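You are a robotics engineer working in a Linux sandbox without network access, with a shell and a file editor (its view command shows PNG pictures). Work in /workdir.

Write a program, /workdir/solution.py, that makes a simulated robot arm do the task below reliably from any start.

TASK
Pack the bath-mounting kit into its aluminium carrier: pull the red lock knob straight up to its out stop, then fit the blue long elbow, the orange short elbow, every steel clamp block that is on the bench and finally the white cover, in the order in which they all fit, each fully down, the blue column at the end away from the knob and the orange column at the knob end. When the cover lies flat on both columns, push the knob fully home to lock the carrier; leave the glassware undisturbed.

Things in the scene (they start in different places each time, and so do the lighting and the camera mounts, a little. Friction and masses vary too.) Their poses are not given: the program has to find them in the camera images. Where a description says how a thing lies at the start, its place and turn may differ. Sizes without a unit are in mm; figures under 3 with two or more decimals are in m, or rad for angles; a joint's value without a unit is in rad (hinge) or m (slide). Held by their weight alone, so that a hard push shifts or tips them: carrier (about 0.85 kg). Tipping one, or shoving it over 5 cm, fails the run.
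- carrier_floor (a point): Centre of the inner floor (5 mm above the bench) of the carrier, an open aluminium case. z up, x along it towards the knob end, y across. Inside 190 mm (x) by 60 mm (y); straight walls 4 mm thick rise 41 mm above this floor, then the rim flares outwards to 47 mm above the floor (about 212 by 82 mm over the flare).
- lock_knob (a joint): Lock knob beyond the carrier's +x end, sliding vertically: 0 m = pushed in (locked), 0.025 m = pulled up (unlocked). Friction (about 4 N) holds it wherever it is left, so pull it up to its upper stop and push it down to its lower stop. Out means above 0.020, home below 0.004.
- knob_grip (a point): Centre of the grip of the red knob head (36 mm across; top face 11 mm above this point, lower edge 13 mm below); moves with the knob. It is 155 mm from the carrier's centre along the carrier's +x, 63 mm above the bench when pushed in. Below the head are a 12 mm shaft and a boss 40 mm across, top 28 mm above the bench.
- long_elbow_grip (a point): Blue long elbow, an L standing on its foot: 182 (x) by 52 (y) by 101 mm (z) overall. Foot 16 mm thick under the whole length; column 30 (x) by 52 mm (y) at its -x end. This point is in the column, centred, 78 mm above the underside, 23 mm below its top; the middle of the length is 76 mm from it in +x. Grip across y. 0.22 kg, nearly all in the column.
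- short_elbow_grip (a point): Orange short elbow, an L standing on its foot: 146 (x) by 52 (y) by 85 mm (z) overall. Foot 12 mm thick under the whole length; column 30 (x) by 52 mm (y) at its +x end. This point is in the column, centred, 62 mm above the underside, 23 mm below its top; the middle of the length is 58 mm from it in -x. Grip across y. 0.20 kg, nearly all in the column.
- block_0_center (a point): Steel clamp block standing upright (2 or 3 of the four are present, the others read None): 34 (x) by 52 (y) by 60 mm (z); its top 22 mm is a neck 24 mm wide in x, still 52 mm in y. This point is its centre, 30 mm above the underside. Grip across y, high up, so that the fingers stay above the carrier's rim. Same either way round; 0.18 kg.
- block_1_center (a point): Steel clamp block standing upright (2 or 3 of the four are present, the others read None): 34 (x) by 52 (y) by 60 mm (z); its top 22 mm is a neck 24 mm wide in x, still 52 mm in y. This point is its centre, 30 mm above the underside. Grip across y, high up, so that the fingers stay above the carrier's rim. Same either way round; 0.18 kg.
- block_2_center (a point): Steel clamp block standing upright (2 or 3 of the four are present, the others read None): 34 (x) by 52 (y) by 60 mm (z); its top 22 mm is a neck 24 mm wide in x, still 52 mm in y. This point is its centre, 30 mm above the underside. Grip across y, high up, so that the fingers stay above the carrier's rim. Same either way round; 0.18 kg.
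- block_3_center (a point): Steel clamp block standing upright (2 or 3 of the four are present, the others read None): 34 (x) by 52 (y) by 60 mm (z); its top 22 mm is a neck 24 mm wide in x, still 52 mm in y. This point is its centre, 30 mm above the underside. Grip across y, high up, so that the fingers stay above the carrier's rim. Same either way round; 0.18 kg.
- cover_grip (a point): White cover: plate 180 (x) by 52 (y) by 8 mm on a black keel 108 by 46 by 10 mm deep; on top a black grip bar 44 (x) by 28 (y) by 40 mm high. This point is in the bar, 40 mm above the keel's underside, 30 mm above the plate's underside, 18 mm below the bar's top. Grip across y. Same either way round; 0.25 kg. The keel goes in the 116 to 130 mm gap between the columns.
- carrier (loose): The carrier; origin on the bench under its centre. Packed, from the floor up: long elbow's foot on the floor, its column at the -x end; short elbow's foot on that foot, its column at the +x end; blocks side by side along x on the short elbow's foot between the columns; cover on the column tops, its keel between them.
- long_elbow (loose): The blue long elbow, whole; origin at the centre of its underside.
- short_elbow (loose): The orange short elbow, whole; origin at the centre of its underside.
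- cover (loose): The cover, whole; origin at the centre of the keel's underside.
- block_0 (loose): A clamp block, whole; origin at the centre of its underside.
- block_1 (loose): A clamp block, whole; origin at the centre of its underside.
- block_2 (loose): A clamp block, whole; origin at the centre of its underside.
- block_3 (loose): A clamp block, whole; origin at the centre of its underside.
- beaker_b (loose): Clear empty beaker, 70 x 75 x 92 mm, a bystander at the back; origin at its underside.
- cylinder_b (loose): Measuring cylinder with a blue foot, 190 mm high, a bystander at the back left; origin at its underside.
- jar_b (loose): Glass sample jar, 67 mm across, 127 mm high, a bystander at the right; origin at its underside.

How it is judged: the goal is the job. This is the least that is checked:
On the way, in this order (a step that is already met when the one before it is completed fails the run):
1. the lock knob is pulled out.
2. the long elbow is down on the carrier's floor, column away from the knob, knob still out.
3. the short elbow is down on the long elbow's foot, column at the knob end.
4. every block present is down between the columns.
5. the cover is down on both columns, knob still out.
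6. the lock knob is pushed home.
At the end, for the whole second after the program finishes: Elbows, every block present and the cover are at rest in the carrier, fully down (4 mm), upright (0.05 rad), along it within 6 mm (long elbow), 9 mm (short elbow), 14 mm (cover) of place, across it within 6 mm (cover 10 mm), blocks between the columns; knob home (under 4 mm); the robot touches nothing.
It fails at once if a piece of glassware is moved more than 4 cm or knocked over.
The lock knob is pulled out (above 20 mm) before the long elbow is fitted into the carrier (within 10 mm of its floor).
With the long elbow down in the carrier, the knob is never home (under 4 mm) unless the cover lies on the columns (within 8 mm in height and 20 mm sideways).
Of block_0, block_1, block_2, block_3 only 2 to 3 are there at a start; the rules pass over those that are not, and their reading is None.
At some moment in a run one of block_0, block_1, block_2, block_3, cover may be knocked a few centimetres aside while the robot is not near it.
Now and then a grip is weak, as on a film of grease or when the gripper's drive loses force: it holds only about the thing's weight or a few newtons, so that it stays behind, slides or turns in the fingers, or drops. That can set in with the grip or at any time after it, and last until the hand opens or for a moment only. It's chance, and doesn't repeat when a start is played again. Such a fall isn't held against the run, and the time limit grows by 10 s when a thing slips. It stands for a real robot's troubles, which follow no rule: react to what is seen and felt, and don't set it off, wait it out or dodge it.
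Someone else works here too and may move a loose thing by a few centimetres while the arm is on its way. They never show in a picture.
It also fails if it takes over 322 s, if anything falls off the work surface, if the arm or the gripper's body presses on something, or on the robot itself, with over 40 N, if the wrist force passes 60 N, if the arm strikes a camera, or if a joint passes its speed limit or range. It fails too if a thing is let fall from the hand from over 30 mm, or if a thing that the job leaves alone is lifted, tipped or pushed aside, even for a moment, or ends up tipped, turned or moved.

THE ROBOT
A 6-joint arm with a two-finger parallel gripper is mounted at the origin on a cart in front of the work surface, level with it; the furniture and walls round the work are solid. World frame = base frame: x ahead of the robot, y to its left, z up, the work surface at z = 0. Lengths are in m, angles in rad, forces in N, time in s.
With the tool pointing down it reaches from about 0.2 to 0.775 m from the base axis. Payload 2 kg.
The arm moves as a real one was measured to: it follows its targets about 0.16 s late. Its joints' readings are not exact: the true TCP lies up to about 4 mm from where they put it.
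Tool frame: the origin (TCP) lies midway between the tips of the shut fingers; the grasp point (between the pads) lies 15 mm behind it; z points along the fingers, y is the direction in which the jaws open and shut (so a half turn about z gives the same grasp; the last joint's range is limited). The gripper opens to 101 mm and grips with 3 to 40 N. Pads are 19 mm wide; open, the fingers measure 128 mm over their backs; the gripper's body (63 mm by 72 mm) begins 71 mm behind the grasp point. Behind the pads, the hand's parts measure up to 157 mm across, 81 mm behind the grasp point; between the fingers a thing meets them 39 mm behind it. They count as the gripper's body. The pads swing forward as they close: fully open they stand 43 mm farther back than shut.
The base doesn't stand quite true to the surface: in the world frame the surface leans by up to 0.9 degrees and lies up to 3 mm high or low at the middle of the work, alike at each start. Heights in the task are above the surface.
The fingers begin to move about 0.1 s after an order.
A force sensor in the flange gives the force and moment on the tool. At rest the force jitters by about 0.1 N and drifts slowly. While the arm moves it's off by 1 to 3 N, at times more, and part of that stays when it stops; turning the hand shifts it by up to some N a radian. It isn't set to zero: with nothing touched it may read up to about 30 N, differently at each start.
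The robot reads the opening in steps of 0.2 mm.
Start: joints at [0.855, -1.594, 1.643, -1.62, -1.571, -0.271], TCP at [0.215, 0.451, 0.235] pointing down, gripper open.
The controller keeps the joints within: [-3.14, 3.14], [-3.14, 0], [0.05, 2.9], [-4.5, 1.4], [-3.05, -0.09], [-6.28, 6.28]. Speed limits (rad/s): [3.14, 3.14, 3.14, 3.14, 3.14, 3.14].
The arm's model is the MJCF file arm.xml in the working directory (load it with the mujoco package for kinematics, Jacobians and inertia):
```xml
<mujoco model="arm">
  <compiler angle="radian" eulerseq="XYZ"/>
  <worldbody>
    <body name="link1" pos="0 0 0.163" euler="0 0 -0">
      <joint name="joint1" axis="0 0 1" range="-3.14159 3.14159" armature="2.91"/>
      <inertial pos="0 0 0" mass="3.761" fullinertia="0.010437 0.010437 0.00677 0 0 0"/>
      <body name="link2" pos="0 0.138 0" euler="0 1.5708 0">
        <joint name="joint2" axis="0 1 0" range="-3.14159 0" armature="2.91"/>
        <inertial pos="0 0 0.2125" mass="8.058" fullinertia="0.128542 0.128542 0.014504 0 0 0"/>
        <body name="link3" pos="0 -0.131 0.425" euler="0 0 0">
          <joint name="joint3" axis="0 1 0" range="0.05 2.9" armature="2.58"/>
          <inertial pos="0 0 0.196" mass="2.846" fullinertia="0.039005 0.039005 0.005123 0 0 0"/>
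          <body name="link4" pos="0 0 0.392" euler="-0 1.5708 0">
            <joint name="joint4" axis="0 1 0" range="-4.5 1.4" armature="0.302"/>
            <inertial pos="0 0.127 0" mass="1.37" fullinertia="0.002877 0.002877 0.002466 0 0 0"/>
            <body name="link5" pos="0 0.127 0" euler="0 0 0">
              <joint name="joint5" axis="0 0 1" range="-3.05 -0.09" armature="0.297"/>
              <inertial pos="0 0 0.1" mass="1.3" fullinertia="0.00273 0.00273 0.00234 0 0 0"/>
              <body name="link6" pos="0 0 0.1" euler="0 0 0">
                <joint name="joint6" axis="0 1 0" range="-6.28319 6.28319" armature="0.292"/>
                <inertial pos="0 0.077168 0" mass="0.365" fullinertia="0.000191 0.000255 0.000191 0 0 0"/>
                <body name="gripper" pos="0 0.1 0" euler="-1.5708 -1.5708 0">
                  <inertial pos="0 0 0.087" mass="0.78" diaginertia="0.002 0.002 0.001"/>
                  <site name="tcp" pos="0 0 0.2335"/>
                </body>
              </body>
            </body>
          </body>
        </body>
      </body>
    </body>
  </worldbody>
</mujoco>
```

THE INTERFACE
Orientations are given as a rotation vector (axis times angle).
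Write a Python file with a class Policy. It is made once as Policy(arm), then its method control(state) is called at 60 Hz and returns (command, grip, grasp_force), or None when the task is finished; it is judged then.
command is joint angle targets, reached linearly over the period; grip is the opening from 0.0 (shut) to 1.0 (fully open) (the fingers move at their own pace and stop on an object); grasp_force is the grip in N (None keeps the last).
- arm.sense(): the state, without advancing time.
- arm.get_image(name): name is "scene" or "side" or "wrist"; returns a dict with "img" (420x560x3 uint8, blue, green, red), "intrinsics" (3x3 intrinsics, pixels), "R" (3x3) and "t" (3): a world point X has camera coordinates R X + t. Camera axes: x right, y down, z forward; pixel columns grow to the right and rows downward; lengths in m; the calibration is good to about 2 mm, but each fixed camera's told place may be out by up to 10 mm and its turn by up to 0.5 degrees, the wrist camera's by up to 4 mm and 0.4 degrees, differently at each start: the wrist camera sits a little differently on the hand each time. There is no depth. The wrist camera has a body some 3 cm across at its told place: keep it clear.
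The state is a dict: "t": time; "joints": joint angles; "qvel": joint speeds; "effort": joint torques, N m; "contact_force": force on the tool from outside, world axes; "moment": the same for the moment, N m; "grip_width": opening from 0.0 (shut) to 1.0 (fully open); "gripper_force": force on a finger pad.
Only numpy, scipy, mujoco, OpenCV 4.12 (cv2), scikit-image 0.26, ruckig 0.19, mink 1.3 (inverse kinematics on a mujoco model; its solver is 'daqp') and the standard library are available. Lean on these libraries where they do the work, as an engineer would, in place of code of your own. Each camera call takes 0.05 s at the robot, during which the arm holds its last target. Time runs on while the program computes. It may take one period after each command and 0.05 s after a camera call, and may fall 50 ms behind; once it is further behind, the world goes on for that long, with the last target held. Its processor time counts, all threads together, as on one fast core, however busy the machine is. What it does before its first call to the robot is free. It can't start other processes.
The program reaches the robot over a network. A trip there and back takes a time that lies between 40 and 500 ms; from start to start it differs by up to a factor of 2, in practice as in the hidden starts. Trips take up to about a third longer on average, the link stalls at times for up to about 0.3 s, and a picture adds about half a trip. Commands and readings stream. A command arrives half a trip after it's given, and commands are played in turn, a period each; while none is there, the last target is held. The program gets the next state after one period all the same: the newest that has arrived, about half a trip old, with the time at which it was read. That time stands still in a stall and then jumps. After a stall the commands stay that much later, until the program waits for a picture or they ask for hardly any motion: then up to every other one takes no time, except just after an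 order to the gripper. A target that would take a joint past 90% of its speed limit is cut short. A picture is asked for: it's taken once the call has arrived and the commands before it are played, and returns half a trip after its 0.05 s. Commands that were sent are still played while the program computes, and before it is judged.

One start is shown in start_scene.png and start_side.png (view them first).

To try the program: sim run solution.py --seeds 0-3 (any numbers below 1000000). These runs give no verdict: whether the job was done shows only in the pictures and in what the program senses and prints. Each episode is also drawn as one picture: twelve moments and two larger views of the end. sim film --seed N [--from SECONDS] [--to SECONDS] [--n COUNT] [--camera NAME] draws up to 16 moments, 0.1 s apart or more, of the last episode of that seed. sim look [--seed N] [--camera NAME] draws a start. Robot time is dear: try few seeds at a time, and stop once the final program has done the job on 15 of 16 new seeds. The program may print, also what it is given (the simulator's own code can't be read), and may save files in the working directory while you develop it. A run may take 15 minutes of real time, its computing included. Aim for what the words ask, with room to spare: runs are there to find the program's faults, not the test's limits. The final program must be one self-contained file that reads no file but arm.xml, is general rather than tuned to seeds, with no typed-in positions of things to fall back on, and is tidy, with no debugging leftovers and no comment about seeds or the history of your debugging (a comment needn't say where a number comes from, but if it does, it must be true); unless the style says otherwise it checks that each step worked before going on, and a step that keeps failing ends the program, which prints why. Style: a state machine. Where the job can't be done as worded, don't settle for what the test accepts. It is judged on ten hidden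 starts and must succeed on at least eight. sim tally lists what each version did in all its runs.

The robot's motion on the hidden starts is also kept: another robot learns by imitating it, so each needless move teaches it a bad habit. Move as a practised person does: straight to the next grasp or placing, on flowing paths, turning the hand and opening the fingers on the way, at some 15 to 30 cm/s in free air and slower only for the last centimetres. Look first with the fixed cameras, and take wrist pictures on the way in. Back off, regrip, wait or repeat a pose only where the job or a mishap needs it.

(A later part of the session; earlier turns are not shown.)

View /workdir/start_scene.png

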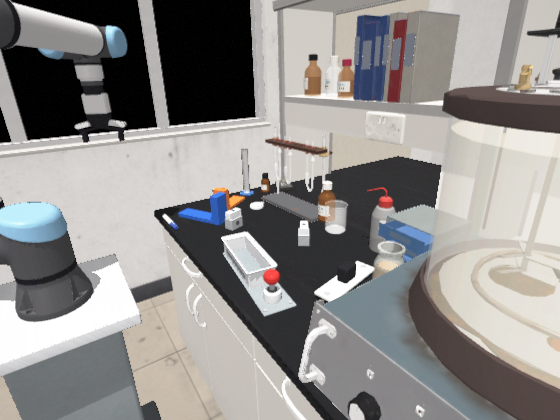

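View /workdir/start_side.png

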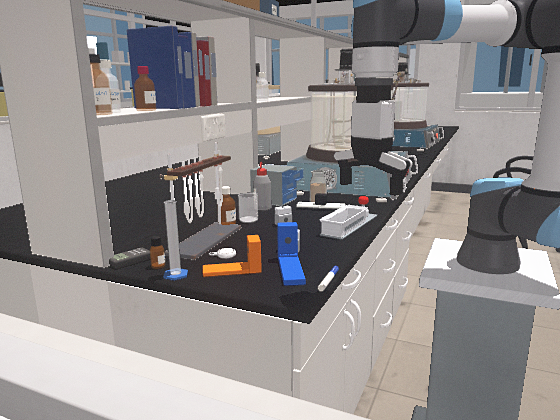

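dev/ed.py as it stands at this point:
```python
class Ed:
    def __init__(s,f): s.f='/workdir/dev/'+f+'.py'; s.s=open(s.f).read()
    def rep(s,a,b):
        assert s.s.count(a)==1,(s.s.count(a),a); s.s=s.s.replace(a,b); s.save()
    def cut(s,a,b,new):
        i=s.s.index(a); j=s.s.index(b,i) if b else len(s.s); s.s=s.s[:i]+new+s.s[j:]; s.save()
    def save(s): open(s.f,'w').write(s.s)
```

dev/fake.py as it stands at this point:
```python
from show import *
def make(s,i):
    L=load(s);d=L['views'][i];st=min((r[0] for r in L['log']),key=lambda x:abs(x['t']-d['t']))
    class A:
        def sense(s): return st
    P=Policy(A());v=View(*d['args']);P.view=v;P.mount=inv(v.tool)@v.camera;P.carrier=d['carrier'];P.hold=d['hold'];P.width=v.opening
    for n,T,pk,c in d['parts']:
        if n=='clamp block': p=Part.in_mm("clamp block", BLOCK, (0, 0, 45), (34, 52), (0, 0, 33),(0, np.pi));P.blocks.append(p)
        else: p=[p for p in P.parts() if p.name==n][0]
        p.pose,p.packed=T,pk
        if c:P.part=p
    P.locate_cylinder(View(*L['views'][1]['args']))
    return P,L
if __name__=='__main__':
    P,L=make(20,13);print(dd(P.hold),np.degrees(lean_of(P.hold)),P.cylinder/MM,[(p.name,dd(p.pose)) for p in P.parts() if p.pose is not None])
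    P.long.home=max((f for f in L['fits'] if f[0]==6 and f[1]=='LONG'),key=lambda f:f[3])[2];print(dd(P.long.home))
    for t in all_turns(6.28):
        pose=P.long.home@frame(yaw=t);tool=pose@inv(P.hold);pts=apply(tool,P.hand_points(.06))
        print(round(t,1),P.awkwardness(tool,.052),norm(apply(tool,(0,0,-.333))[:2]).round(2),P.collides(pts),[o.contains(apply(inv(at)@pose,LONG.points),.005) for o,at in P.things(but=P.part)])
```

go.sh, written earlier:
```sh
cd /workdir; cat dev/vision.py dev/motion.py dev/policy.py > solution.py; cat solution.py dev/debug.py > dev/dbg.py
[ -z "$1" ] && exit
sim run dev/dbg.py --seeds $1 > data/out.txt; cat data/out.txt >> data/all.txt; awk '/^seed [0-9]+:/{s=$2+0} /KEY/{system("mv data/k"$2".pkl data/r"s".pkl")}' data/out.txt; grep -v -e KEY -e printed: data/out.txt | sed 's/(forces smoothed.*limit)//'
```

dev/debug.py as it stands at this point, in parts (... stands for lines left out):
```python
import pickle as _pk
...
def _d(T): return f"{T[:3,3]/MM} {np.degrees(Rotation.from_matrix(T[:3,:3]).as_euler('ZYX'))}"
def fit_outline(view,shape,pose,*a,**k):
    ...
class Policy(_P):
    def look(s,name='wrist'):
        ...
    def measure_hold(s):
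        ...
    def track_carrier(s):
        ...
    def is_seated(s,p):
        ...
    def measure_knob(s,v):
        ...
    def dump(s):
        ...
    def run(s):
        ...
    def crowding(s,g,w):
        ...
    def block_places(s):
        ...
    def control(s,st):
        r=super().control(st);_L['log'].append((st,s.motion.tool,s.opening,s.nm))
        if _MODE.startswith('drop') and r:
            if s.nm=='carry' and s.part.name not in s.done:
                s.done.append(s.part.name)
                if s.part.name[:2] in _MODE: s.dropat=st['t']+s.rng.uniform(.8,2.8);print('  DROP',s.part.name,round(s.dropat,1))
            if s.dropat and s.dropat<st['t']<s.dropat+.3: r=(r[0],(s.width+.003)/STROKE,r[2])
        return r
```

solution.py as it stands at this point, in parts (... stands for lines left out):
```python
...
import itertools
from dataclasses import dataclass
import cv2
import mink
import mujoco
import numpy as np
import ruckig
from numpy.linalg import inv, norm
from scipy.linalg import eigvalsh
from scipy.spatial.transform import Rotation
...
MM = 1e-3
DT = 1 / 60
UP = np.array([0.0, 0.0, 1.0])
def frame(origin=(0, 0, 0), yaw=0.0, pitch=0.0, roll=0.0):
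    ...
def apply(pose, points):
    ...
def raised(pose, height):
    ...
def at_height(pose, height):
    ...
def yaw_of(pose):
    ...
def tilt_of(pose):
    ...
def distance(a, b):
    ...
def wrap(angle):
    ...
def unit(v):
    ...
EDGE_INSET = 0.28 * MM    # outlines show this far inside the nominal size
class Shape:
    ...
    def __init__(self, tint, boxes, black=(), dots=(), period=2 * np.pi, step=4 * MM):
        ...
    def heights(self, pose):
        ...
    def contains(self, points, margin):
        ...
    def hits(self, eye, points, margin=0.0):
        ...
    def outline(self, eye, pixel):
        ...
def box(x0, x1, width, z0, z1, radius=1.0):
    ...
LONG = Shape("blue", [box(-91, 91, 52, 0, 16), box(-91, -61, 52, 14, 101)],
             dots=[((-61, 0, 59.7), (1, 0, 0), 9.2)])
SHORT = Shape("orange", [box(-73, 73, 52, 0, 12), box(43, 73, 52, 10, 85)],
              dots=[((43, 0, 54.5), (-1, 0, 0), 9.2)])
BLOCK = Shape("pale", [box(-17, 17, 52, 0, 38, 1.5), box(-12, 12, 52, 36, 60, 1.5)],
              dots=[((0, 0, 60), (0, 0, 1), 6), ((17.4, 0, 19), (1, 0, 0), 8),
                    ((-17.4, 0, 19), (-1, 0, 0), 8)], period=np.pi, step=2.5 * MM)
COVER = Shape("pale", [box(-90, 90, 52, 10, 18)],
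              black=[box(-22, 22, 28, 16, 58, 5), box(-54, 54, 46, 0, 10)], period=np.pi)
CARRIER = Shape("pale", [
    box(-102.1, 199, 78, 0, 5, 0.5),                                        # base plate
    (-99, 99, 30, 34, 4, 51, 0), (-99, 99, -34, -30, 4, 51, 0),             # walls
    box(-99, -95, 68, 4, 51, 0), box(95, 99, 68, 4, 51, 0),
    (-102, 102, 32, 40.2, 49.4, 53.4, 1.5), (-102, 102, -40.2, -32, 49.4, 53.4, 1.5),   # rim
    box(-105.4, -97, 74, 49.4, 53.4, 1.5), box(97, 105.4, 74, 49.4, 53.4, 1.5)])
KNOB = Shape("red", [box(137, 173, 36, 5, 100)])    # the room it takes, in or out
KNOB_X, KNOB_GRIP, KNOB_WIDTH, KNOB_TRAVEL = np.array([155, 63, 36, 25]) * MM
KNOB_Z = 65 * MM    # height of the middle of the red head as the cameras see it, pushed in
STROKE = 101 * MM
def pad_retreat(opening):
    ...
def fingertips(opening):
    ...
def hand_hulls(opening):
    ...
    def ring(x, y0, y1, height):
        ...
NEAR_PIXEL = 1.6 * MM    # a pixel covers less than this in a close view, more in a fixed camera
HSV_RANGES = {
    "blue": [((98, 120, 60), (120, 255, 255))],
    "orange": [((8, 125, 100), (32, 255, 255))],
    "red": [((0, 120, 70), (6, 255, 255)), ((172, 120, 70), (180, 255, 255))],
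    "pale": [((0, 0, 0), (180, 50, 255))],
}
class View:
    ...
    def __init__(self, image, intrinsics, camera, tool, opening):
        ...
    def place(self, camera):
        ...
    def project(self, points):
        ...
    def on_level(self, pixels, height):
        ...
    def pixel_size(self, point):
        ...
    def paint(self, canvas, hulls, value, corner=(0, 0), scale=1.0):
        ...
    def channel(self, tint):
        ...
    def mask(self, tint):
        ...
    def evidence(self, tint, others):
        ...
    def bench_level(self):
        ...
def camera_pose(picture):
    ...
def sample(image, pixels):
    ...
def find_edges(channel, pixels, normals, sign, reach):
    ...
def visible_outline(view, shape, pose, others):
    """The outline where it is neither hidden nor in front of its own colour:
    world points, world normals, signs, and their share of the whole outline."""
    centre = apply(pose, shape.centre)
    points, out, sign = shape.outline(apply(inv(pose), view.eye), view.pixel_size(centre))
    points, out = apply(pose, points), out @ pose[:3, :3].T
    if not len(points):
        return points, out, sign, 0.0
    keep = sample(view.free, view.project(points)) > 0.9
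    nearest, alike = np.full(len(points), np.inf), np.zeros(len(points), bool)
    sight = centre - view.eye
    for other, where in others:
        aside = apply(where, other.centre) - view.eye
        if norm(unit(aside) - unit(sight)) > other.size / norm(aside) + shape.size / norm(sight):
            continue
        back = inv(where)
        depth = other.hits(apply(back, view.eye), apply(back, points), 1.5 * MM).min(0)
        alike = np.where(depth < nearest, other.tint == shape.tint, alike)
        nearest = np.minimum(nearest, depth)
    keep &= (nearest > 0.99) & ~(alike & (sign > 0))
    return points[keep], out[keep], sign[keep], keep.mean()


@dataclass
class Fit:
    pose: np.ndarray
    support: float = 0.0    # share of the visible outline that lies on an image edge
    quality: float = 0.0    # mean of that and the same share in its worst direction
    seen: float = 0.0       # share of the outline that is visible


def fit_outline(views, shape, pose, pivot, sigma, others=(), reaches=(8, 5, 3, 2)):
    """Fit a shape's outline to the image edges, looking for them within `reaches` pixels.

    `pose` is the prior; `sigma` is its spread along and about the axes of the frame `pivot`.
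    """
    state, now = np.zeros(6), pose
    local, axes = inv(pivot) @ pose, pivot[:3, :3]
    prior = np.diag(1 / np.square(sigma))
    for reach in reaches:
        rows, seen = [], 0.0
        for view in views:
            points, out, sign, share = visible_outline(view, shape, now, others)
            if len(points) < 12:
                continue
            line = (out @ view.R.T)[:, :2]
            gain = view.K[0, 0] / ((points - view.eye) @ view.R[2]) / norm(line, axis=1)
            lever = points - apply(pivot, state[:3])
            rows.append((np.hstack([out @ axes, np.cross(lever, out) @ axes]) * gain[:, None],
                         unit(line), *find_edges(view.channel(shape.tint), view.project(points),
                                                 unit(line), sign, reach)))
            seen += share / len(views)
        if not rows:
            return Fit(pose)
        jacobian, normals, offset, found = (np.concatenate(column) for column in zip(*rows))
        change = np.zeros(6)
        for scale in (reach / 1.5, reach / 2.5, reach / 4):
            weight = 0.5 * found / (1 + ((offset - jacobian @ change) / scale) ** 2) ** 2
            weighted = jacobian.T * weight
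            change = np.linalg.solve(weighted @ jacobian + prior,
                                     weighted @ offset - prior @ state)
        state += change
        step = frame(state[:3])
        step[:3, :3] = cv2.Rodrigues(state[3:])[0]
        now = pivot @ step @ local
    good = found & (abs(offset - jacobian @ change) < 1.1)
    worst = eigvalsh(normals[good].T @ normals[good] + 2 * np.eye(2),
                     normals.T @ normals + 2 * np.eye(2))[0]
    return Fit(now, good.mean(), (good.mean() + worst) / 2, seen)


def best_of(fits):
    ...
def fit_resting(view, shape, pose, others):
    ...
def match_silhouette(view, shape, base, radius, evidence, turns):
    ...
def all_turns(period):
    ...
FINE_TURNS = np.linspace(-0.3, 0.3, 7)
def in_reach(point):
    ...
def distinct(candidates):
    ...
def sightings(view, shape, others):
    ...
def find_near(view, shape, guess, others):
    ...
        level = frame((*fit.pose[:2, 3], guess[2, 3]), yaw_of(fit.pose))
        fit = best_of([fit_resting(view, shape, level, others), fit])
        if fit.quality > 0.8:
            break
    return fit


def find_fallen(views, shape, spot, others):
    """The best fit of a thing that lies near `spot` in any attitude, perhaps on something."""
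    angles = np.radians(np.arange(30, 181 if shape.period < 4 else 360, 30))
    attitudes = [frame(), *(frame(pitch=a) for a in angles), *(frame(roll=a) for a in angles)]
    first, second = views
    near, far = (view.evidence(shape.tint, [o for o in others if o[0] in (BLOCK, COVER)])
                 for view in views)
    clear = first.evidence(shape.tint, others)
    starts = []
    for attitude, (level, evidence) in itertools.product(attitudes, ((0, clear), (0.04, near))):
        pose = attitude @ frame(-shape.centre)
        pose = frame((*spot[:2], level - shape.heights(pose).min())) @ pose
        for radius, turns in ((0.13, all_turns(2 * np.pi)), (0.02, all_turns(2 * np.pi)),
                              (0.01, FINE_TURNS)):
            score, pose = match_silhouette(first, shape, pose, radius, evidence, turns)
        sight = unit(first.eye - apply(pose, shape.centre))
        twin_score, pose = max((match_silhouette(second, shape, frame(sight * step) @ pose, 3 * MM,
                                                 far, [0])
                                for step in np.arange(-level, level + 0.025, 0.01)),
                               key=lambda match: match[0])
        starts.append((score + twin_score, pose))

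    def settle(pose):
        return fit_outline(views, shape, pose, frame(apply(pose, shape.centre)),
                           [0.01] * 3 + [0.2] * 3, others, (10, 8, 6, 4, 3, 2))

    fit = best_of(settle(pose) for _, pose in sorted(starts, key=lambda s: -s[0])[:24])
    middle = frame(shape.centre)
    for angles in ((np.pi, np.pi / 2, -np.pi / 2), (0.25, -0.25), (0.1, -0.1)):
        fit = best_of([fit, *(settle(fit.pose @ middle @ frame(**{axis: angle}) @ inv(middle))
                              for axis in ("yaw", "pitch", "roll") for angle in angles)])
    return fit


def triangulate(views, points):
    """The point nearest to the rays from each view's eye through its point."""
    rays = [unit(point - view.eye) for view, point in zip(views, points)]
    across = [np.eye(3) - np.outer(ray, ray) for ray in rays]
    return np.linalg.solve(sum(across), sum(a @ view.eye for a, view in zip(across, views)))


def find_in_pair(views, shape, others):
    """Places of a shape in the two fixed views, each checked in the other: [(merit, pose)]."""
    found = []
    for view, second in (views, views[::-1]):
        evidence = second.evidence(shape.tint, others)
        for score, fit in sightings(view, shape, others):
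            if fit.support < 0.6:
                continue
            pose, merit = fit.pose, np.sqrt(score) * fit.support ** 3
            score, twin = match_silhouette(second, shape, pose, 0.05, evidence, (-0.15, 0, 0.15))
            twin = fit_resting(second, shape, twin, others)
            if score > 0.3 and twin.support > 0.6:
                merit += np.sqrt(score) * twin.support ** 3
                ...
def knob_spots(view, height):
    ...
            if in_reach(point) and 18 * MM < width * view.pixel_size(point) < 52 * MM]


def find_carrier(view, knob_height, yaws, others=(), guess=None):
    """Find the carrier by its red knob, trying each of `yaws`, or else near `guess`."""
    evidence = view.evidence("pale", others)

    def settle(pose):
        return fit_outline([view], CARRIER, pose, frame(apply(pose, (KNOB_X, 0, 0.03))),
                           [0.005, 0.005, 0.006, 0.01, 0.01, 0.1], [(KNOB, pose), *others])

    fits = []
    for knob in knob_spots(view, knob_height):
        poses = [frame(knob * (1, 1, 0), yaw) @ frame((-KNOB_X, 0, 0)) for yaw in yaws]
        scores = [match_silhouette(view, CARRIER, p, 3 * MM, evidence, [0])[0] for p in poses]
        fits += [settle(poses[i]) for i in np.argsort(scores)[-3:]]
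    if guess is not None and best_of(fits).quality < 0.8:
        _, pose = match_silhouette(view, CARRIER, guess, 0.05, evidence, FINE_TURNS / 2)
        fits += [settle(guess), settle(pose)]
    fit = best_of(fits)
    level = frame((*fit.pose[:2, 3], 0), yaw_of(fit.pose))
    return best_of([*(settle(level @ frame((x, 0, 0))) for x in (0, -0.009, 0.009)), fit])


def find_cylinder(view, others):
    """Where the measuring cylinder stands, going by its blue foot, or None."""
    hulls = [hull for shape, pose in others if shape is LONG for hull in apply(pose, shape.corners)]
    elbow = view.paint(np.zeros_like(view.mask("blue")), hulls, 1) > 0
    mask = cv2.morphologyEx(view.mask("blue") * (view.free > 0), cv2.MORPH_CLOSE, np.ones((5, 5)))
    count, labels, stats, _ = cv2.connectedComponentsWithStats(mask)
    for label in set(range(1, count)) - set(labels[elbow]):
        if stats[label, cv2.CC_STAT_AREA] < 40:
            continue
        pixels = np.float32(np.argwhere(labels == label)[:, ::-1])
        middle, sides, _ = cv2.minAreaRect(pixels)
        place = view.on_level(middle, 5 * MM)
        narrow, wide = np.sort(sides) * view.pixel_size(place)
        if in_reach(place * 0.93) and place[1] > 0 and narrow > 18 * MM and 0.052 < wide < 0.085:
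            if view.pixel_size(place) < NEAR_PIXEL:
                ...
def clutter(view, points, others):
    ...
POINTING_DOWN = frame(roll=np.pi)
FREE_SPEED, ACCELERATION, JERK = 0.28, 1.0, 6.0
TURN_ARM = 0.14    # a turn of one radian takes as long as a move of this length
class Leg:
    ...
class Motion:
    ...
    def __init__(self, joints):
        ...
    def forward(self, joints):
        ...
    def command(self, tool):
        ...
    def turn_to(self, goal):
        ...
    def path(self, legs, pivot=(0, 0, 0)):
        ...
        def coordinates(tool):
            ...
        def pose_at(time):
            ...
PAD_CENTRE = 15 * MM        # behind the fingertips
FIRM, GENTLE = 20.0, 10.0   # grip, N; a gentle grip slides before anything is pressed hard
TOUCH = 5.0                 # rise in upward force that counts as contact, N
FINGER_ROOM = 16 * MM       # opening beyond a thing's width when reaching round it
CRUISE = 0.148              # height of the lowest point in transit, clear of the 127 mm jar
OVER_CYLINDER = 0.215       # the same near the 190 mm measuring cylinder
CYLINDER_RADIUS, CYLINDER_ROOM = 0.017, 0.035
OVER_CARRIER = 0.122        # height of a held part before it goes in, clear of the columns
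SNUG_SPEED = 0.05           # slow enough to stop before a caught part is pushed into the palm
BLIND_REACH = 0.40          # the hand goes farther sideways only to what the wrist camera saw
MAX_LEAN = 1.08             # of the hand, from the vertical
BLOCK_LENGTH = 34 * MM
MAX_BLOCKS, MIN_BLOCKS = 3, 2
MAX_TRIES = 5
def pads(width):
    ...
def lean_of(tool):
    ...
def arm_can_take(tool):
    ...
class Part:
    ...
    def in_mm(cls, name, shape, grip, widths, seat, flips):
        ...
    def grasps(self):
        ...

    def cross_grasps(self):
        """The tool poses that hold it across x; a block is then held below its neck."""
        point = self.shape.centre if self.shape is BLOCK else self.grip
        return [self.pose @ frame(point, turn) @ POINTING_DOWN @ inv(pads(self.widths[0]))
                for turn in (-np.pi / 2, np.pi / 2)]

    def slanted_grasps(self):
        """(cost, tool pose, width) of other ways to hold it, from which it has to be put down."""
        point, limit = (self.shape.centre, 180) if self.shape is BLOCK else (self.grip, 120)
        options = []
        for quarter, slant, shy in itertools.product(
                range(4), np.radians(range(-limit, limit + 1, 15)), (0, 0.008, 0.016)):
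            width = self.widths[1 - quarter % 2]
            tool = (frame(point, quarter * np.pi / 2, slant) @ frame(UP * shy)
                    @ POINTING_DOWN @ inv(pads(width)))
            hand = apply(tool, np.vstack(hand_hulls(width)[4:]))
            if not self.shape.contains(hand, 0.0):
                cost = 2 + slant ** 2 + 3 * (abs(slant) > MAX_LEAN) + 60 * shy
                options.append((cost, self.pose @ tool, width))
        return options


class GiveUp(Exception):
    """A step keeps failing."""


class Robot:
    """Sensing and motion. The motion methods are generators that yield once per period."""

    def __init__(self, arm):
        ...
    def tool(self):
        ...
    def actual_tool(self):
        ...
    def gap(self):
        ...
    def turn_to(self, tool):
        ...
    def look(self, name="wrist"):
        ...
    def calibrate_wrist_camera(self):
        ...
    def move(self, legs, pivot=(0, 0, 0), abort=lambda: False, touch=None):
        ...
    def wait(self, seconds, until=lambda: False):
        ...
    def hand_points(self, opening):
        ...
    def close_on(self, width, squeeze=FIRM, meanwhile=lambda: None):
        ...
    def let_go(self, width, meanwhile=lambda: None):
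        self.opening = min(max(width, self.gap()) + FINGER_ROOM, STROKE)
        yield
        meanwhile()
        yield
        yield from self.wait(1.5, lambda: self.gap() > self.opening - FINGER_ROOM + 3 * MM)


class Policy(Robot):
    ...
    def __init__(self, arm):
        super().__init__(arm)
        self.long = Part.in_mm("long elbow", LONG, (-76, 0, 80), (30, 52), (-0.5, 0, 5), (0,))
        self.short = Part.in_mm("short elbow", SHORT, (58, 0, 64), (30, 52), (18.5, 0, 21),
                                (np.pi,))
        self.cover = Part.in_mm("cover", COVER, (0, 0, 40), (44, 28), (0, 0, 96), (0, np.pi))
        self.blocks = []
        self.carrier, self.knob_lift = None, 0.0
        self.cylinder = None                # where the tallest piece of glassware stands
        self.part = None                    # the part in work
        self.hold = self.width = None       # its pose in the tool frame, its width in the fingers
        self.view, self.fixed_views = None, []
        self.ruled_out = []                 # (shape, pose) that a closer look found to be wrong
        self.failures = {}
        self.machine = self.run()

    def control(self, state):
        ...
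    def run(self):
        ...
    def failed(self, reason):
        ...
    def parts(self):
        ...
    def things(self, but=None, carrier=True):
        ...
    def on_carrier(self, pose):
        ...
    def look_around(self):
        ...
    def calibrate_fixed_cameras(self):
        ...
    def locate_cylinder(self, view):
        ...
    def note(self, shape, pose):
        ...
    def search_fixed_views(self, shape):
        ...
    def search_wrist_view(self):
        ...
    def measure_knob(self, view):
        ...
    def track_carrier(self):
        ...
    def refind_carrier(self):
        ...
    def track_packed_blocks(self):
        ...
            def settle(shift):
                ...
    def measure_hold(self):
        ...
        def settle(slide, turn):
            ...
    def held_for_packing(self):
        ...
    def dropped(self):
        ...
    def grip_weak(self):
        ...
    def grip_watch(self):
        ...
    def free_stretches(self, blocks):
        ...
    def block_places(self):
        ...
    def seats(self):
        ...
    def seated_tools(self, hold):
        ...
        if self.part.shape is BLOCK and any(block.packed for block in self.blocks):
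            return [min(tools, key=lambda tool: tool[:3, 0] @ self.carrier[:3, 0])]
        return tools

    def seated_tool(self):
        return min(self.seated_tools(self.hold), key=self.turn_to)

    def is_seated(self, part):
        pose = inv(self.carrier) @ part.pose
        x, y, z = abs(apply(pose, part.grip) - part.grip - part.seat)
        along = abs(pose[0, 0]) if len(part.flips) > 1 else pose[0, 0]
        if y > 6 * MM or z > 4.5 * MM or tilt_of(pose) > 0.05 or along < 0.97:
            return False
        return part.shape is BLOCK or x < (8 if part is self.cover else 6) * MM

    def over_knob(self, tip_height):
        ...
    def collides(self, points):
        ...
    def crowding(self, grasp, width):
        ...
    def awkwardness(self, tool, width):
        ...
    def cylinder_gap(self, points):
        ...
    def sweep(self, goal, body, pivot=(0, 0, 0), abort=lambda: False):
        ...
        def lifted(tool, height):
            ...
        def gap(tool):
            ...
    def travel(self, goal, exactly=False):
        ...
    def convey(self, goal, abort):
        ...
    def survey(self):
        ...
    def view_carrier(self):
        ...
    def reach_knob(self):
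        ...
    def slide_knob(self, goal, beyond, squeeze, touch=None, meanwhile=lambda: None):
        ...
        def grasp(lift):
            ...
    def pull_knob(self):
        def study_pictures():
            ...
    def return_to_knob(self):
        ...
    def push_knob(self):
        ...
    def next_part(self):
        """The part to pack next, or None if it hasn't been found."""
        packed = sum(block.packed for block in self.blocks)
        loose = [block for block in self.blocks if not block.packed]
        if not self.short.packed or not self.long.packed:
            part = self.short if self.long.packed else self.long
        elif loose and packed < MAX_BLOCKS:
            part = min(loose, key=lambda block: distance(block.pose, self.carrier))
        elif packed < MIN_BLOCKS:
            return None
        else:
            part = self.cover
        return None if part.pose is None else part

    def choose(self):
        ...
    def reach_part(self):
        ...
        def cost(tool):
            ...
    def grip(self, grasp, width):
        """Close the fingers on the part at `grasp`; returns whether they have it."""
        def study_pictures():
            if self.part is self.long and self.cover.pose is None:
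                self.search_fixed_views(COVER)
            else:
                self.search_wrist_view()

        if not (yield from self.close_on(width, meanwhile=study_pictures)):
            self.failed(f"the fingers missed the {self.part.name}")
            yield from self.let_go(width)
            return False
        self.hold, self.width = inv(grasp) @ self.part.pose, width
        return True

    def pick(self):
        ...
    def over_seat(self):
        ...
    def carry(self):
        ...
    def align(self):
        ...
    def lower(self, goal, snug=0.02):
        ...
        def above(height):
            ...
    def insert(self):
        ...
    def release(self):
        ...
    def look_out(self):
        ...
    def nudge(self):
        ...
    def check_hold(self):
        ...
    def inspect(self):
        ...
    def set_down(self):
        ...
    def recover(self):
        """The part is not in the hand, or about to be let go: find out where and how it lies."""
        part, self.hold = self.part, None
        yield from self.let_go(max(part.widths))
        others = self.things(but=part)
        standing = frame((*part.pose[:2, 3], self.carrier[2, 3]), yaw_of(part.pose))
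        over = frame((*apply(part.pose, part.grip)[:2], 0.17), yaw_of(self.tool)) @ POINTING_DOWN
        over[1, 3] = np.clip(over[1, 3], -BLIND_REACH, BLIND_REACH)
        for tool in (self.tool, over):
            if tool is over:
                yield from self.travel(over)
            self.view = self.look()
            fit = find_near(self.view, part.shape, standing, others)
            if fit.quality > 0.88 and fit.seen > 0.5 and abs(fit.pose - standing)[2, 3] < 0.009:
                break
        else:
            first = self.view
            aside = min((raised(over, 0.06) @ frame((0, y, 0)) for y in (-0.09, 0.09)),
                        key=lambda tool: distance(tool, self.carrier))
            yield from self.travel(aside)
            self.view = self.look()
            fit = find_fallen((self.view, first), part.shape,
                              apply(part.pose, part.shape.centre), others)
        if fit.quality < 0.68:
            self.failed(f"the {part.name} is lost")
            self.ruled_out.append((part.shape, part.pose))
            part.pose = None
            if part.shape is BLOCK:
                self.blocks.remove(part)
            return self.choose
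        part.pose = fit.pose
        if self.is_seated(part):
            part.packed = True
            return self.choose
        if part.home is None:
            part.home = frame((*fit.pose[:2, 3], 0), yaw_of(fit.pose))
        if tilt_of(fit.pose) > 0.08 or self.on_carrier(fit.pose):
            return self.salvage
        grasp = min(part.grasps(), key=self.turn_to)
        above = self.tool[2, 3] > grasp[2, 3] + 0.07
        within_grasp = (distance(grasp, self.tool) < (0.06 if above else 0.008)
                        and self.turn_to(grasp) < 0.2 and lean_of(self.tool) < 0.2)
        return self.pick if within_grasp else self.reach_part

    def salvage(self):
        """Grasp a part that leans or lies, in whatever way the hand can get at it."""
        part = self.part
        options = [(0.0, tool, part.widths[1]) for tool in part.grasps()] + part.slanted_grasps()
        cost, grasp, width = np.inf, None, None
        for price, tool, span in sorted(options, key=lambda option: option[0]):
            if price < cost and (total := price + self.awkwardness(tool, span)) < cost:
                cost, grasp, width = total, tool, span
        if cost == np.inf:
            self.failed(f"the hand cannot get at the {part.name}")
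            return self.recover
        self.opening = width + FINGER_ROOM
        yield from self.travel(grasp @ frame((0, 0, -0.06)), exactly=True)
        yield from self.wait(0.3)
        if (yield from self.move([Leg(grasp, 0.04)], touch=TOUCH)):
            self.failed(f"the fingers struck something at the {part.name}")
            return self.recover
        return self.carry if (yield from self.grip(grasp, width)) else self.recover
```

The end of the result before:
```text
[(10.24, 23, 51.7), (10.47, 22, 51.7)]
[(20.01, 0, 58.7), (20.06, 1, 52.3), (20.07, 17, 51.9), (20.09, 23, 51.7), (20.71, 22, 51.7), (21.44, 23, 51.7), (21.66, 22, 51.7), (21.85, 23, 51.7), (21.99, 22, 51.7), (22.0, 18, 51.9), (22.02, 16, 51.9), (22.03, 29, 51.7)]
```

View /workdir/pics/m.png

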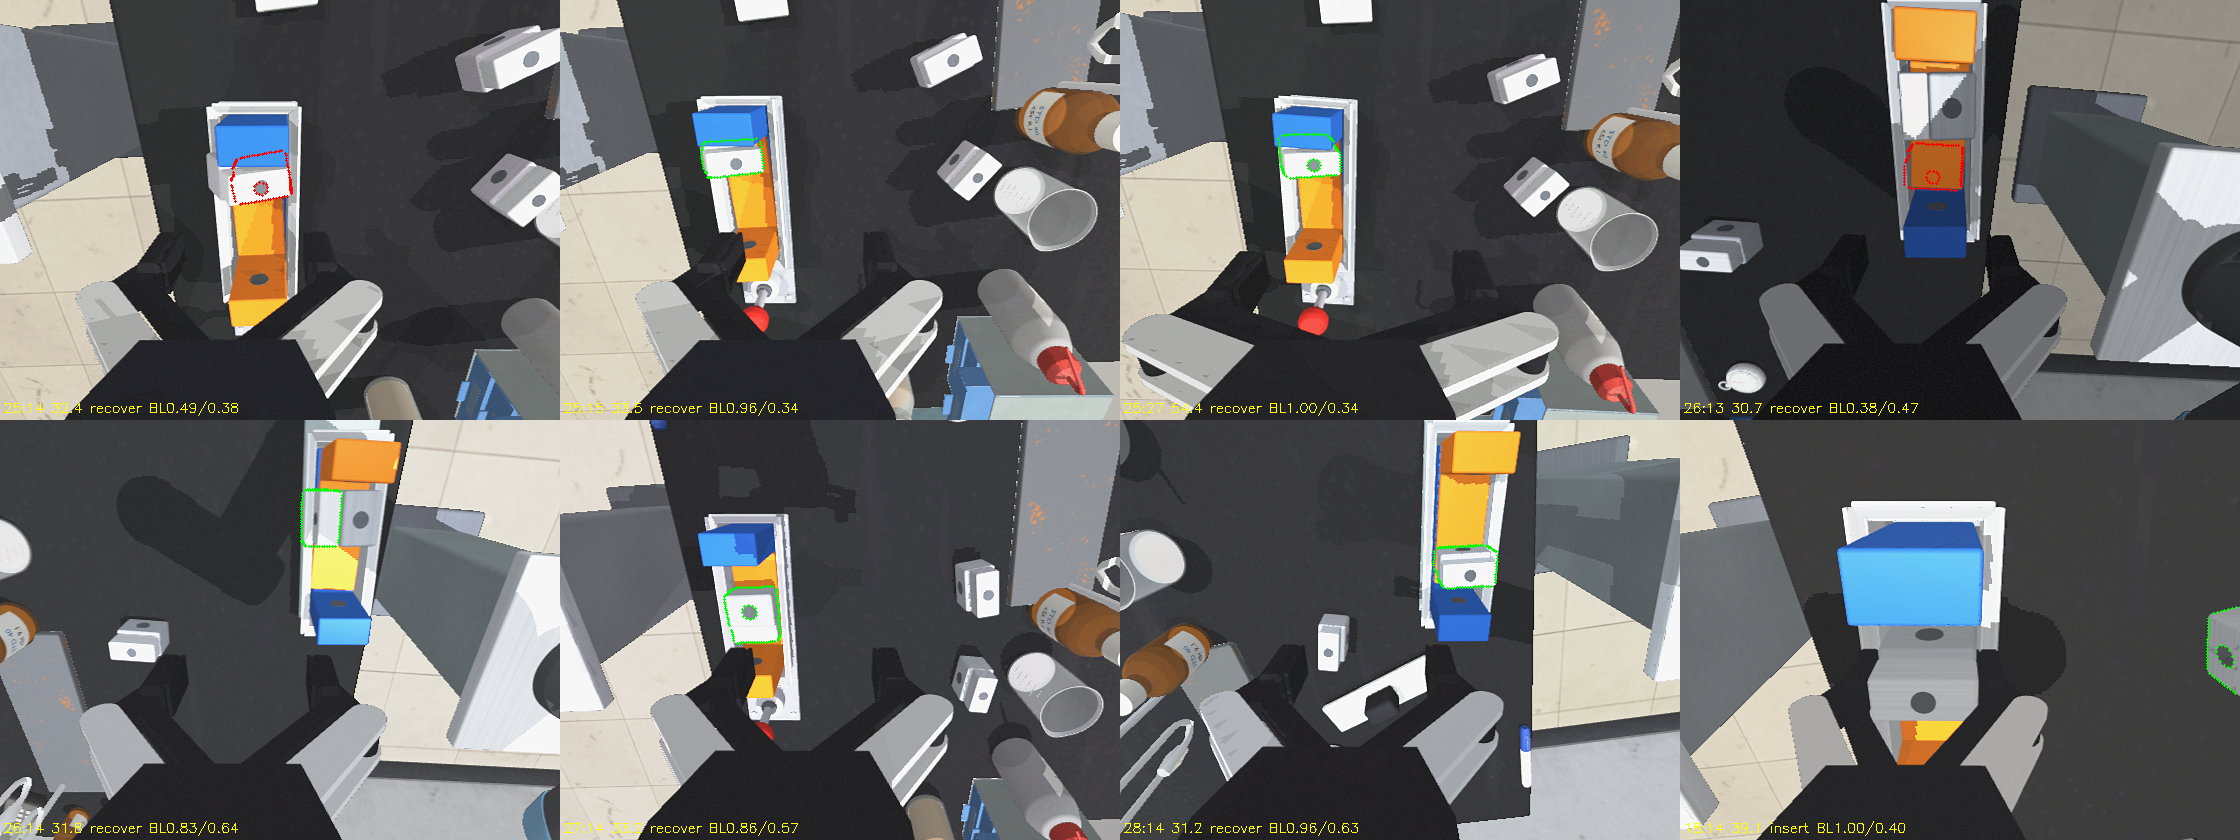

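```bash
cd /workdir/dev; python - <<'E'
from ed import Ed
v=Ed('vision')
v.rep("    seen: float = 0.0       # share of the outline that is visible\n","    seen: float = 0.0       # share of the outline that is visible\n    votes: float = 0.0      # outline points for the pose less those against; dots count more\n")
v.rep("                         unit(line), *find_edges(view.channel(shape.tint), view.project(points),\n                                                 unit(line), sign, reach)))","                         unit(line), sign, *edges))")
v.rep("            rows.append((np.hstack","            edges = find_edges(view.channel(shape.tint), view.project(points), unit(line), sign,\n                               reach)\n            rows.append((np.hstack")
v.rep("        jacobian, normals, offset, found = (np.concatenate(column) for column in zip(*rows))","        jacobian, normals, sign, offset, found = map(np.concatenate, zip(*rows))")
v.rep("    return Fit(now, good.mean(), (good.mean() + worst) / 2, seen)","    votes = np.where(good, 1.0, -1.5) @ np.where(sign > 0, 1.0, 2.5)\n    return Fit(now, good.mean(), (good.mean() + worst) / 2, seen, votes)")
v.rep('''spot, others):
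    """The best fit of a thing that lies near `spot` in any attitude, perhaps on something."""''','''spot, others, likely):
    """The best fit of a thing that lies near `spot` in any attitude, perhaps on something.
    The resting poses in `likely` are preferred."""''')
v.cut("    def settle(pose):\n        return fit_outline(views, shape","def triangulate",'''    def settle(pose):
        return fit_outline(views, shape, pose, frame(apply(pose, shape.centre)),
                           [0.01] * 3 + [0.2] * 3, others, (10, 8, 6, 4, 3, 2))

    def merit(fit):
        body = apply(fit.pose, shape.points)
        overlaps = any(other.contains(apply(inv(pose), body), -3 * MM) for other, pose in others
                       if other is not KNOB)
        return fit.votes - 100 * overlaps

    fit = max((settle(pose) for _, pose in sorted(starts, key=lambda s: -s[0])[:24]), key=merit)
    middle = frame(shape.centre)
    for angles in ((np.pi, np.pi / 2, -np.pi / 2), (0.25, -0.25), (0.1, -0.1)):
        fit = max([fit, *(settle(fit.pose @ middle @ frame(**{axis: angle}) @ inv(middle))
                          for axis in ("yaw", "pitch", "roll") for angle in angles)], key=merit)
    resting = fit_among(views, shape, likely, others)
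    return resting if merit(resting) > 0.8 * merit(fit) else fit


def fit_among(views, shape, poses, others):
    """The best fit close to one of several resting poses."""
    return max((fit_outline(views, shape, pose, frame(apply(pose, shape.centre)),
                            [0.004, 0.004, 0.001, 0.01, 0.01, 0.08], others, (6, 4, 2))
                for pose in poses), key=lambda fit: fit.votes, default=Fit(np.eye(4)))


''')
p=Ed('policy')
p.cut("    def slanted_grasps","class GiveUp",'''    def slanted_grasps(self):
        """(cost, tool pose, width) of other ways to hold it, from which it has to be put down."""
        ways = [(frame(yaw=n * np.pi / 2), self.widths[1 - n % 2]) for n in range(4)]
        point, shies = self.grip, (0, 0.008, 0.016)
        if self.shape is BLOCK:
            point, shies = BLOCK.centre, (*shies, 0.022)
            ways += [(frame(roll=a), 2 * BLOCK.centre[2]) for a in (-np.pi / 2, np.pi / 2)]
        options = []
        for (way, width), pitch, shy in itertools.product(ways, np.radians(range(0, 360, 15)), shies):
            tool = (frame(point) @ way @ frame(pitch=pitch) @ frame(UP * shy)
                    @ POINTING_DOWN @ inv(pads(width)))
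            if not self.shape.contains(apply(tool, np.vstack(hand_hulls(width)[4:])), -4 * MM):
                cost = 2 + lean_of(tool) ** 2 + 3 * (lean_of(tool) > MAX_LEAN) + 60 * shy
                options.append((cost, self.pose @ tool, width))
        return options


''')
p.rep("    def is_seated(self",'''    def landings(self, upright):
        """The ways in which the part may have come to rest in the carrier."""
        part = self.part
        if part.shape is not BLOCK:
            return [self.carrier @ frame(part.seat)]
        quarter = np.pi / 2
        rests = [frame()] if upright else [
            frame(yaw=n * quarter) @ rest for n in range(4)
            for rest in (frame(pitch=quarter), frame(roll=quarter), frame(pitch=np.pi * (n > 1)))]
        rests = [rest @ frame(-BLOCK.centre) for rest in rests]
        return [self.carrier @ frame((x, 0, part.seat[2] - BLOCK.heights(rest).min())) @ rest
                for rest in rests for x in np.arange(-44, 45, 8) * MM]

    def is_seated(self''')
p.rep('''            if fit.quality > 0.88 and fit.seen > 0.5 and abs(fit.pose - standing)[2, 3] < 0.009:
                break
''','''            plausible = abs(fit.pose - standing)[2, 3] < 0.009 and not self.on_carrier(fit.pose)
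            if plausible and fit.quality > 0.88 and fit.seen > 0.5:
                break
            fit = fit_among([self.view], part.shape, self.landings(upright=True), others)
            if fit.quality > 0.88 and fit.votes > 50:
                break
''')
p.rep('''            fit = find_fallen((self.view, first), part.shape,
                              apply(part.pose, part.shape.centre), others)''','''            near_carrier = distance(part.pose, self.carrier) < 0.2
            fit = find_fallen((self.view, first), part.shape, apply(part.pose, part.shape.centre),
                              others, self.landings(upright=False) if near_carrier else [])''')
p.rep("        self.opening = min(max(width, self.gap()) + FINGER_ROOM, STROKE)\n","        self.opening = width + FINGER_ROOM\n")
p.rep("self.gap() > self.opening - FINGER_ROOM + 3 * MM","self.gap() > width + 3 * MM")
p.rep("self.let_go(max(part.widths))","self.let_go(max(*part.widths, self.width))")
p.rep("        self.hold = self.width = None       #","        self.hold, self.width = None, 0.0   #")
p.rep("            yield from self.let_go(width)\n            return False","            yield from self.let_go(min(max(width, self.gap()), STROKE - FINGER_ROOM))\n            return False")
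E
bash go.sh; python - <<'E'
from fake import *
import time
for s,a,b in((25,14,15),(26,13,14),(27,13,14),(28,13,14),(28,16,17),(20,9,10),(22,8,9)):
    P,L=make(s,b);A=View(*L['views'][a]['args']);p=P.part;o=P.things(but=p);t=time.time()
    f=fit_among([A],p.shape,P.landings(True),o);print(s,'up',dd(inv(P.carrier)@f.pose),round(f.quality,2),f.votes)
    f=find_fallen((P.view,A),p.shape,apply(p.pose,p.shape.centre),o,P.landings(False));print('   ',dd(inv(P.carrier)@f.pose),round(f.quality,2),f.votes,round(time.time()-t,1))
    p.pose=f.pose;p.home=frame((.55,.1,0));r=min(((c+P.awkwardness(T,w),T,w) for c,T,w in p.slanted_grasps()),key=lambda x:x[0]);print('    grasp',round(r[0],1),dd(r[1]),r[2])
E
```

```text
Traceback (most recent call last):
  File "<stdin>", line 4, in <module>
  File "/workdir/dev/fake.py", line 6, in make
    P=Policy(A());v=View(*d['args']);P.view=v;P.mount=inv(v.tool)@v.camera;P.carrier=d['carrier'];P.hold=d['hold'];P.width=v.opening
  File "/workdir/solution.py", line 879, in __init__
    super().__init__(arm)
    ~~~~~~~~~~~~~~~~^^^^^
  File "/workdir/solution.py", line 784, in __init__
    self.motion = Motion(self.sensed["joints"])
                  ~~~~~~^^^^^^^^^^^^^^^^^^^^^^^
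  File "/workdir/solution.py", line 627, in __init__
    model = mujoco.MjModel.from_xml_path("arm.xml")
ValueError: ParseXML: Error opening file 'arm.xml'
```

```bash
cd /workdir; cat > dev/t13.py <<'E'
from fake import *
import time
for s,a,b in((25,14,15),(26,13,14),(27,13,14),(28,13,14),(28,16,17),(20,9,10),(22,8,9)):
    P,L=make(s,b);A=View(*L['views'][a]['args']);p=P.part;o=P.things(but=p);t=time.time()
    f=fit_among([A],p.shape,P.landings(True),o);print(s,'up',dd(inv(P.carrier)@f.pose),round(f.quality,2),f.votes)
    f=find_fallen((P.view,A),p.shape,apply(p.pose,p.shape.centre),o,P.landings(False));print('   ',dd(inv(P.carrier)@f.pose),round(f.quality,2),f.votes,round(time.time()-t,1))
    p.pose=f.pose;p.home=frame((.55,.1,0));r=min(((c+P.awkwardness(T,w),T,w) for c,T,w in p.slanted_grasps()),key=lambda x:x[0]);print('    grasp',round(r[0],1),dd(r[1]),r[2])
E
python dev/t13.py
```

```text
25 up [-45.4   3.6  32.9] [ 8.5 -0.  -0.1] 0.44 -21.75
    [-48.  -20.9  43.5] [ -2.2  -0.3 -27.8] 1.0 131.0 1.8
    grasp 3.8 [447.9 -36.4  73.4] [  78.3  -12.8 -151.5] 0.052000000000000005
26 up [34.9 -1.5 33. ] [-0.9  0.  -0. ] 0.4 -43.25
    [ 26.6 -28.1  46.4] [-94.1 -79.    4.3] 0.89 153.0 1.7
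    grasp inf [ 393.6 -189.1   55.5] [ 177.7  -79.  -172.9] 0.052000000000000005
27 up [-45.6  -2.2  33. ] [ 1.5 -0.   0.1] 0.25 -44.75
    [-23.   -0.4  50.3] [-170.4   89.9 -172.6] 0.86 136.0 1.7
    grasp 8.8 [427.9   5.6  51.1] [ 89.5   0.2 179.7] 0.052000000000000005
28 up [-27.5  -3.4  33.2] [ 2.8 -0.4 -0. ] 0.78 59.5
    [-27.2  -3.1  33.3] [ 3.  -0.6  0.1] 0.86 135.0 1.7
    grasp 3.0 [430.7 -81.8  60.4] [ -96.    -0.6 -179.6] 0.052000000000000005
28 up [37.4  4.8 32.8] [-1.1 -0.  -0. ] 0.21 -79.5
    [-48.3 130.4  16. ] [ -7.6  88.4 -26.1] 0.97 249.0 1.7
    grasp 7.8 [ 569.7 -104.4    8.5] [-80.6  28.4 179.5] 0.052000000000000005
20 up [-2.8 -1.5  5.1] [-1.5 -0.  -0.2] 0.33 -55.5
    [26.9  1.2 84.3] [ -0.2 -61.3   0.8] 0.99 300.5 2.5
    grasp 4.7 [509.6   2.6  52.3] [ -88.8   -1.8 -179.4] 0.052000000000000005
22 up [-5.9  0.8  4.7] [-0.5  0.3 -0. ] 0.38 -6.5
    [-202.    46.9   25.3] [161.1   0.2  89. ] 0.88 234.0 2.5
    grasp 8.5 [507.9 170.4  18.1] [-15.4  13.8 179.5] 0.03
```

```bash
cd /workdir/dev; python - <<'E'
from ed import Ed
p=Ed('policy')
p.rep("        self.blocks = []\n","        self.blocks, self.blocks_due = [], MIN_BLOCKS\n")
p.rep("elif packed < MIN_BLOCKS:","elif packed < self.blocks_due:")
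p.rep("        self.hold, self.width = inv(grasp) @ self.part.pose, width\n","        self.hold, self.width = inv(grasp) @ self.part.pose, width\n        self.blocks_due = max(self.blocks_due, sum(b.packed or b is self.part for b in self.blocks))\n")
p.rep("if fit.quality > 0.88 and fit.votes > 50:","if fit.quality > 0.8 and fit.votes > 50:")
d=Ed('debug');d.rep("uniform(.8,2.8)","uniform(.5,2.4)")
E
bash go.sh 27,29 "drop cl" | grep -v drawn; bash go.sh 31 "drop sh" | grep -v drawn;  bash go.sh 32 "drop co" | grep -v drawn;  bash go.sh 33 "drop lo" | grep -v drawn
```

```text
seed 27: ran (108.69 s, 7.15 s of it while the program computed)
  peaks : {'wrist_N': 24.93, 'joint_speed': 0.81}; upsets: ['long_elbow was moved 32 mm at 2.4 s']
      DROP clamp block 29.0
    29.8 s: the grip on the clamp block gave way
      not seated clamp block [-25.8  -3.1  50.2] [171.7  89.9 168.3]
      32.7 v14 recover -> salvage [425.6  38.6  52.1] [-35.5  89.6  53.8]
      38.3 v14 salvage -> carry [425.6  38.6  52.1] [-35.5  89.6  53.8]
    38.3 s: the clamp block has to be grasped anew
      42.7 v14 set_down -> recover [ 543.9 -186.    23.4] [ -53.1   89.8 -161.3]
      not seated clamp block [193.8 125.9  18.8] [  9.7  87.4 168.5]
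      45.6 v17 recover -> salvage [ 544.  -187.2   22.7] [-78.4  87.  173.1]
      50.4 v17 salvage -> carry [ 544.  -187.2   22.7] [-78.4  87.  173.1]
    50.4 s: the clamp block has to be grasped anew
      55.2 v17 set_down -> recover [ 529.1 -365.3   10.2] [-105.1   -0.1    0.4]
      not seated clamp block [372.2 120.9   0.7] [-13.1   0.2  -0.3]
      58.1 v19 recover -> pick [ 530.4 -365.3    5.6] [-105.9   -0.1    0.1]
      not seated clamp block [ 39.2   0.4 106.3] [ 0.  0. -0.]
      v25 hold clamp block 0.86 0.87 [ 4.6 -0.2  0.7] [-0.  -5.2  0. ]
      not seated clamp block [ 43.3   1.4 102. ] [-0.  -5.2  0.2]
    79.8 s: the clamp block did not go fully down
      81.4 v26 inspect -> set_down [528.1 -27.2 208.6] [-92.7  -7.9   0.4]
    81.4 s: the clamp block has to be grasped anew
      85.1 v26 set_down -> recover [ 534.7 -157.6    2.4] [-71.9  -0.2   0.1]
      not seated clamp block [163.6 115.5   0.2] [20.9  0.3 -0.1]
      86.8 v28 recover -> pick [ 535.1 -156.3    4.5] [-71.9  -0.1   0.1]
    The kit is packed and locked.
    k-0.8 k24.0 h1.00 c1.00 [lo 2.1] h1.00 c1.00 [sh 0.3] h0.96 c1.00 [cl -27.9] [cl -61.2] [cl -32.3] h0.90 c1.00 [cl -1.7] h1.00 c1.00 [cl 1.0] h0.93 c1.00 [cl 73.3] h0.86 [cl 68.8] h0.91 [cl -32.8] h0.89 c1.00 [cl -0.9] h0.93 c1.00 [co 1.8] c1.00 k23.0 k-0.4
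seed 29: ran (59.47 s, 4.49 s of it while the program computed)
  peaks : {'wrist_N': 23.38, 'joint_speed': 0.72}; upsets: ['block_3 knocked at 23.5 s']
      DROP clamp block 28.0
    28.8 s: the grip on the clamp block gave way
      31.9 v14 recover -> choose [427.5 -53.9  36.8] [-99.7  -0.4   0.3]
    The kit is packed and locked.
    k-2.9 k21.9 h1.00 c1.00 [lo 0.0] h1.00 c1.00 [sh 0.5] h0.96 c1.00 [cl -0.1] h1.00 c1.00 [cl -1.8] h0.96 c1.00 [co 1.7] c0.92 k22.8 k-1.3
2 run
seed 31: ran (86.48 s, 5.05 s of it while the program computed)
  peaks : {'wrist_N': 24.12, 'joint_speed': 0.65}; upsets: ['long_elbow was moved 18 mm at 4.4 s', 'cover knocked at 36.7 s']
      DROP short elbow 22.9
      v9 hold short elbow 0.40 0.89 [  1.7  -0.  -18.4] [0.4 0.1 0.1]
    23.4 s: the short elbow has shifted in the fingers
    23.4 s: the short elbow has to be grasped anew
      24.2 v9 set_down -> recover [516.7 -47.9 118.1] [-89.6  -0.2   0.4]
      not seated short elbow [18.3 28.6 43.4] [ 0.8 -1.  58.9]
      27.2 v12 recover -> salvage [545.2 -45.1  47.7] [-89.1  -1.4  59.1]
      33.0 v12 salvage -> carry [545.2 -45.1  47.7] [-89.1  -1.4  59.1]
    33.0 s: the short elbow has to be grasped anew
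      37.5 v12 set_down -> recover [ 507.9 -338.9    8.3] [39.3  0.  -0.4]
      not seated short elbow [312.3  -8.2   3.2] [129.4  -0.    0.1]
      38.3 v13 recover -> reach_part [ 509.  -339.3    9.1] [39.4 -0.  -0.4]
      v18 hold clamp block 0.86 0.86 [-1.6  0.1  3.1] [ 0.   0.2 -0. ]
      crowding cover 0.056
    The kit is packed and locked.
    k-2.5 k22.4 h0.99 c1.00 [lo 0.8] h0.40 [sh -7.4] [sh -17.7] h1.00 c1.00 [sh 1.2] h1.00 c1.00 h0.86 [cl -3.4] h0.97 c1.00 [cl -1.4] h0.89 c1.00 [cl -2.0] h0.86 c1.00 [co 0.4] c1.00 k21.8 k-1.8
1 run
seed 32: ran (90.13 s, 4.08 s of it while the program computed)
  peaks : {'wrist_N': 45.35, 'joint_speed': 0.67}; upsets: ['cover knocked at 23.8 s']
    21.5 s: the grip on the short elbow gave way
      v9 hold short elbow 0.39 1.00 [  0.1   0.4 -25.9] [-0.2  1.6  0. ]
      21.9 v9 check_hold -> recover [ 508.7 -332.7   10.5] [89.4  1.9 -0.3]
      not seated short elbow [170.9 113.3   1.7] [-176.7   -0.3   -0.2]
      22.6 v10 recover -> pick [ 508.9 -331.     8.3] [89.6  0.1 -0.3]
      crowding clamp block 1.0
    43.2 s: the clamp block has to be grasped anew
      44.1 v16 set_down -> recover [693.8 -79.1  83.9] [20.5  0.2 -0.1]
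      not seated clamp block [-91.4 281.9   1.8] [113.7  -0.    0.3]
      44.9 v17 recover -> reach_part [693.2 -79.1   6.9] [20.2  0.  -0.1]
      DROP cover 69.2
      v26 hold cover 0.31 0.92 [ -0.8   0.3 -23.8] [-0.2  3.2  0.1]
      not seated cover [ 1.5  0.7 96.7] [179.7   3.2  -0.2]
    70.0 s: the cover did not go fully down
      71.6 v27 inspect -> set_down [ 506.1 -223.9  185.8] [85.9  1.7 -0. ]
    71.6 s: the cover has to be grasped anew
      76.2 v27 set_down -> recover [525.9 232.8   2.3] [67.9  0.  -0.1]
      not seated cover [-391.3   90.5   -2.1] [162.    0.2  -0.3]
      76.9 v28 recover -> pick [525.6 231.9   2.7] [68.   0.1 -0.3]
    The kit is packed and locked.
    k-3.4 k21.0 h1.00 c1.00 [lo -0.2] h0.39 [sh -19.0] h1.00 c1.00 [sh 0.6] h0.92 c1.00 [cl -2.0] [cl -31.2] h0.98 c1.00 [cl 0.2] h0.88 c1.00 [cl 0.5] h0.86 c1.00 h0.31 [co 0.6] h0.88 [co -98.1] h1.00 c1.00 [co 1.4] c1.00 k22.1 k-2.2
1 run
seed 33: ran (66.31 s, 2.48 s of it while the program computed)
  peaks : {'wrist_N': 22.55, 'joint_speed': 0.64}; upsets: ['long_elbow was moved 18 mm at 4.8 s', 'block_0 knocked at 60.0 s']
      DROP long elbow 13.1
    13.7 s: the grip on the long elbow gave way
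      14.5 v8 recover -> choose [ 552.9 -146.5   11.5] [-95.6  -0.2   0.5]
    The kit is packed and locked.
    k-2.3 k22.5 h1.00 c1.00 [lo -0.2] h1.00 c1.00 [sh 0.1] h0.98 c1.00 [cl -1.4] h1.00 c1.00 [cl 0.4] h0.94 c1.00 [cl 0.7] h0.93 c1.00 [co 1.7] c1.00 k22.3 k-1.8
1 run
```

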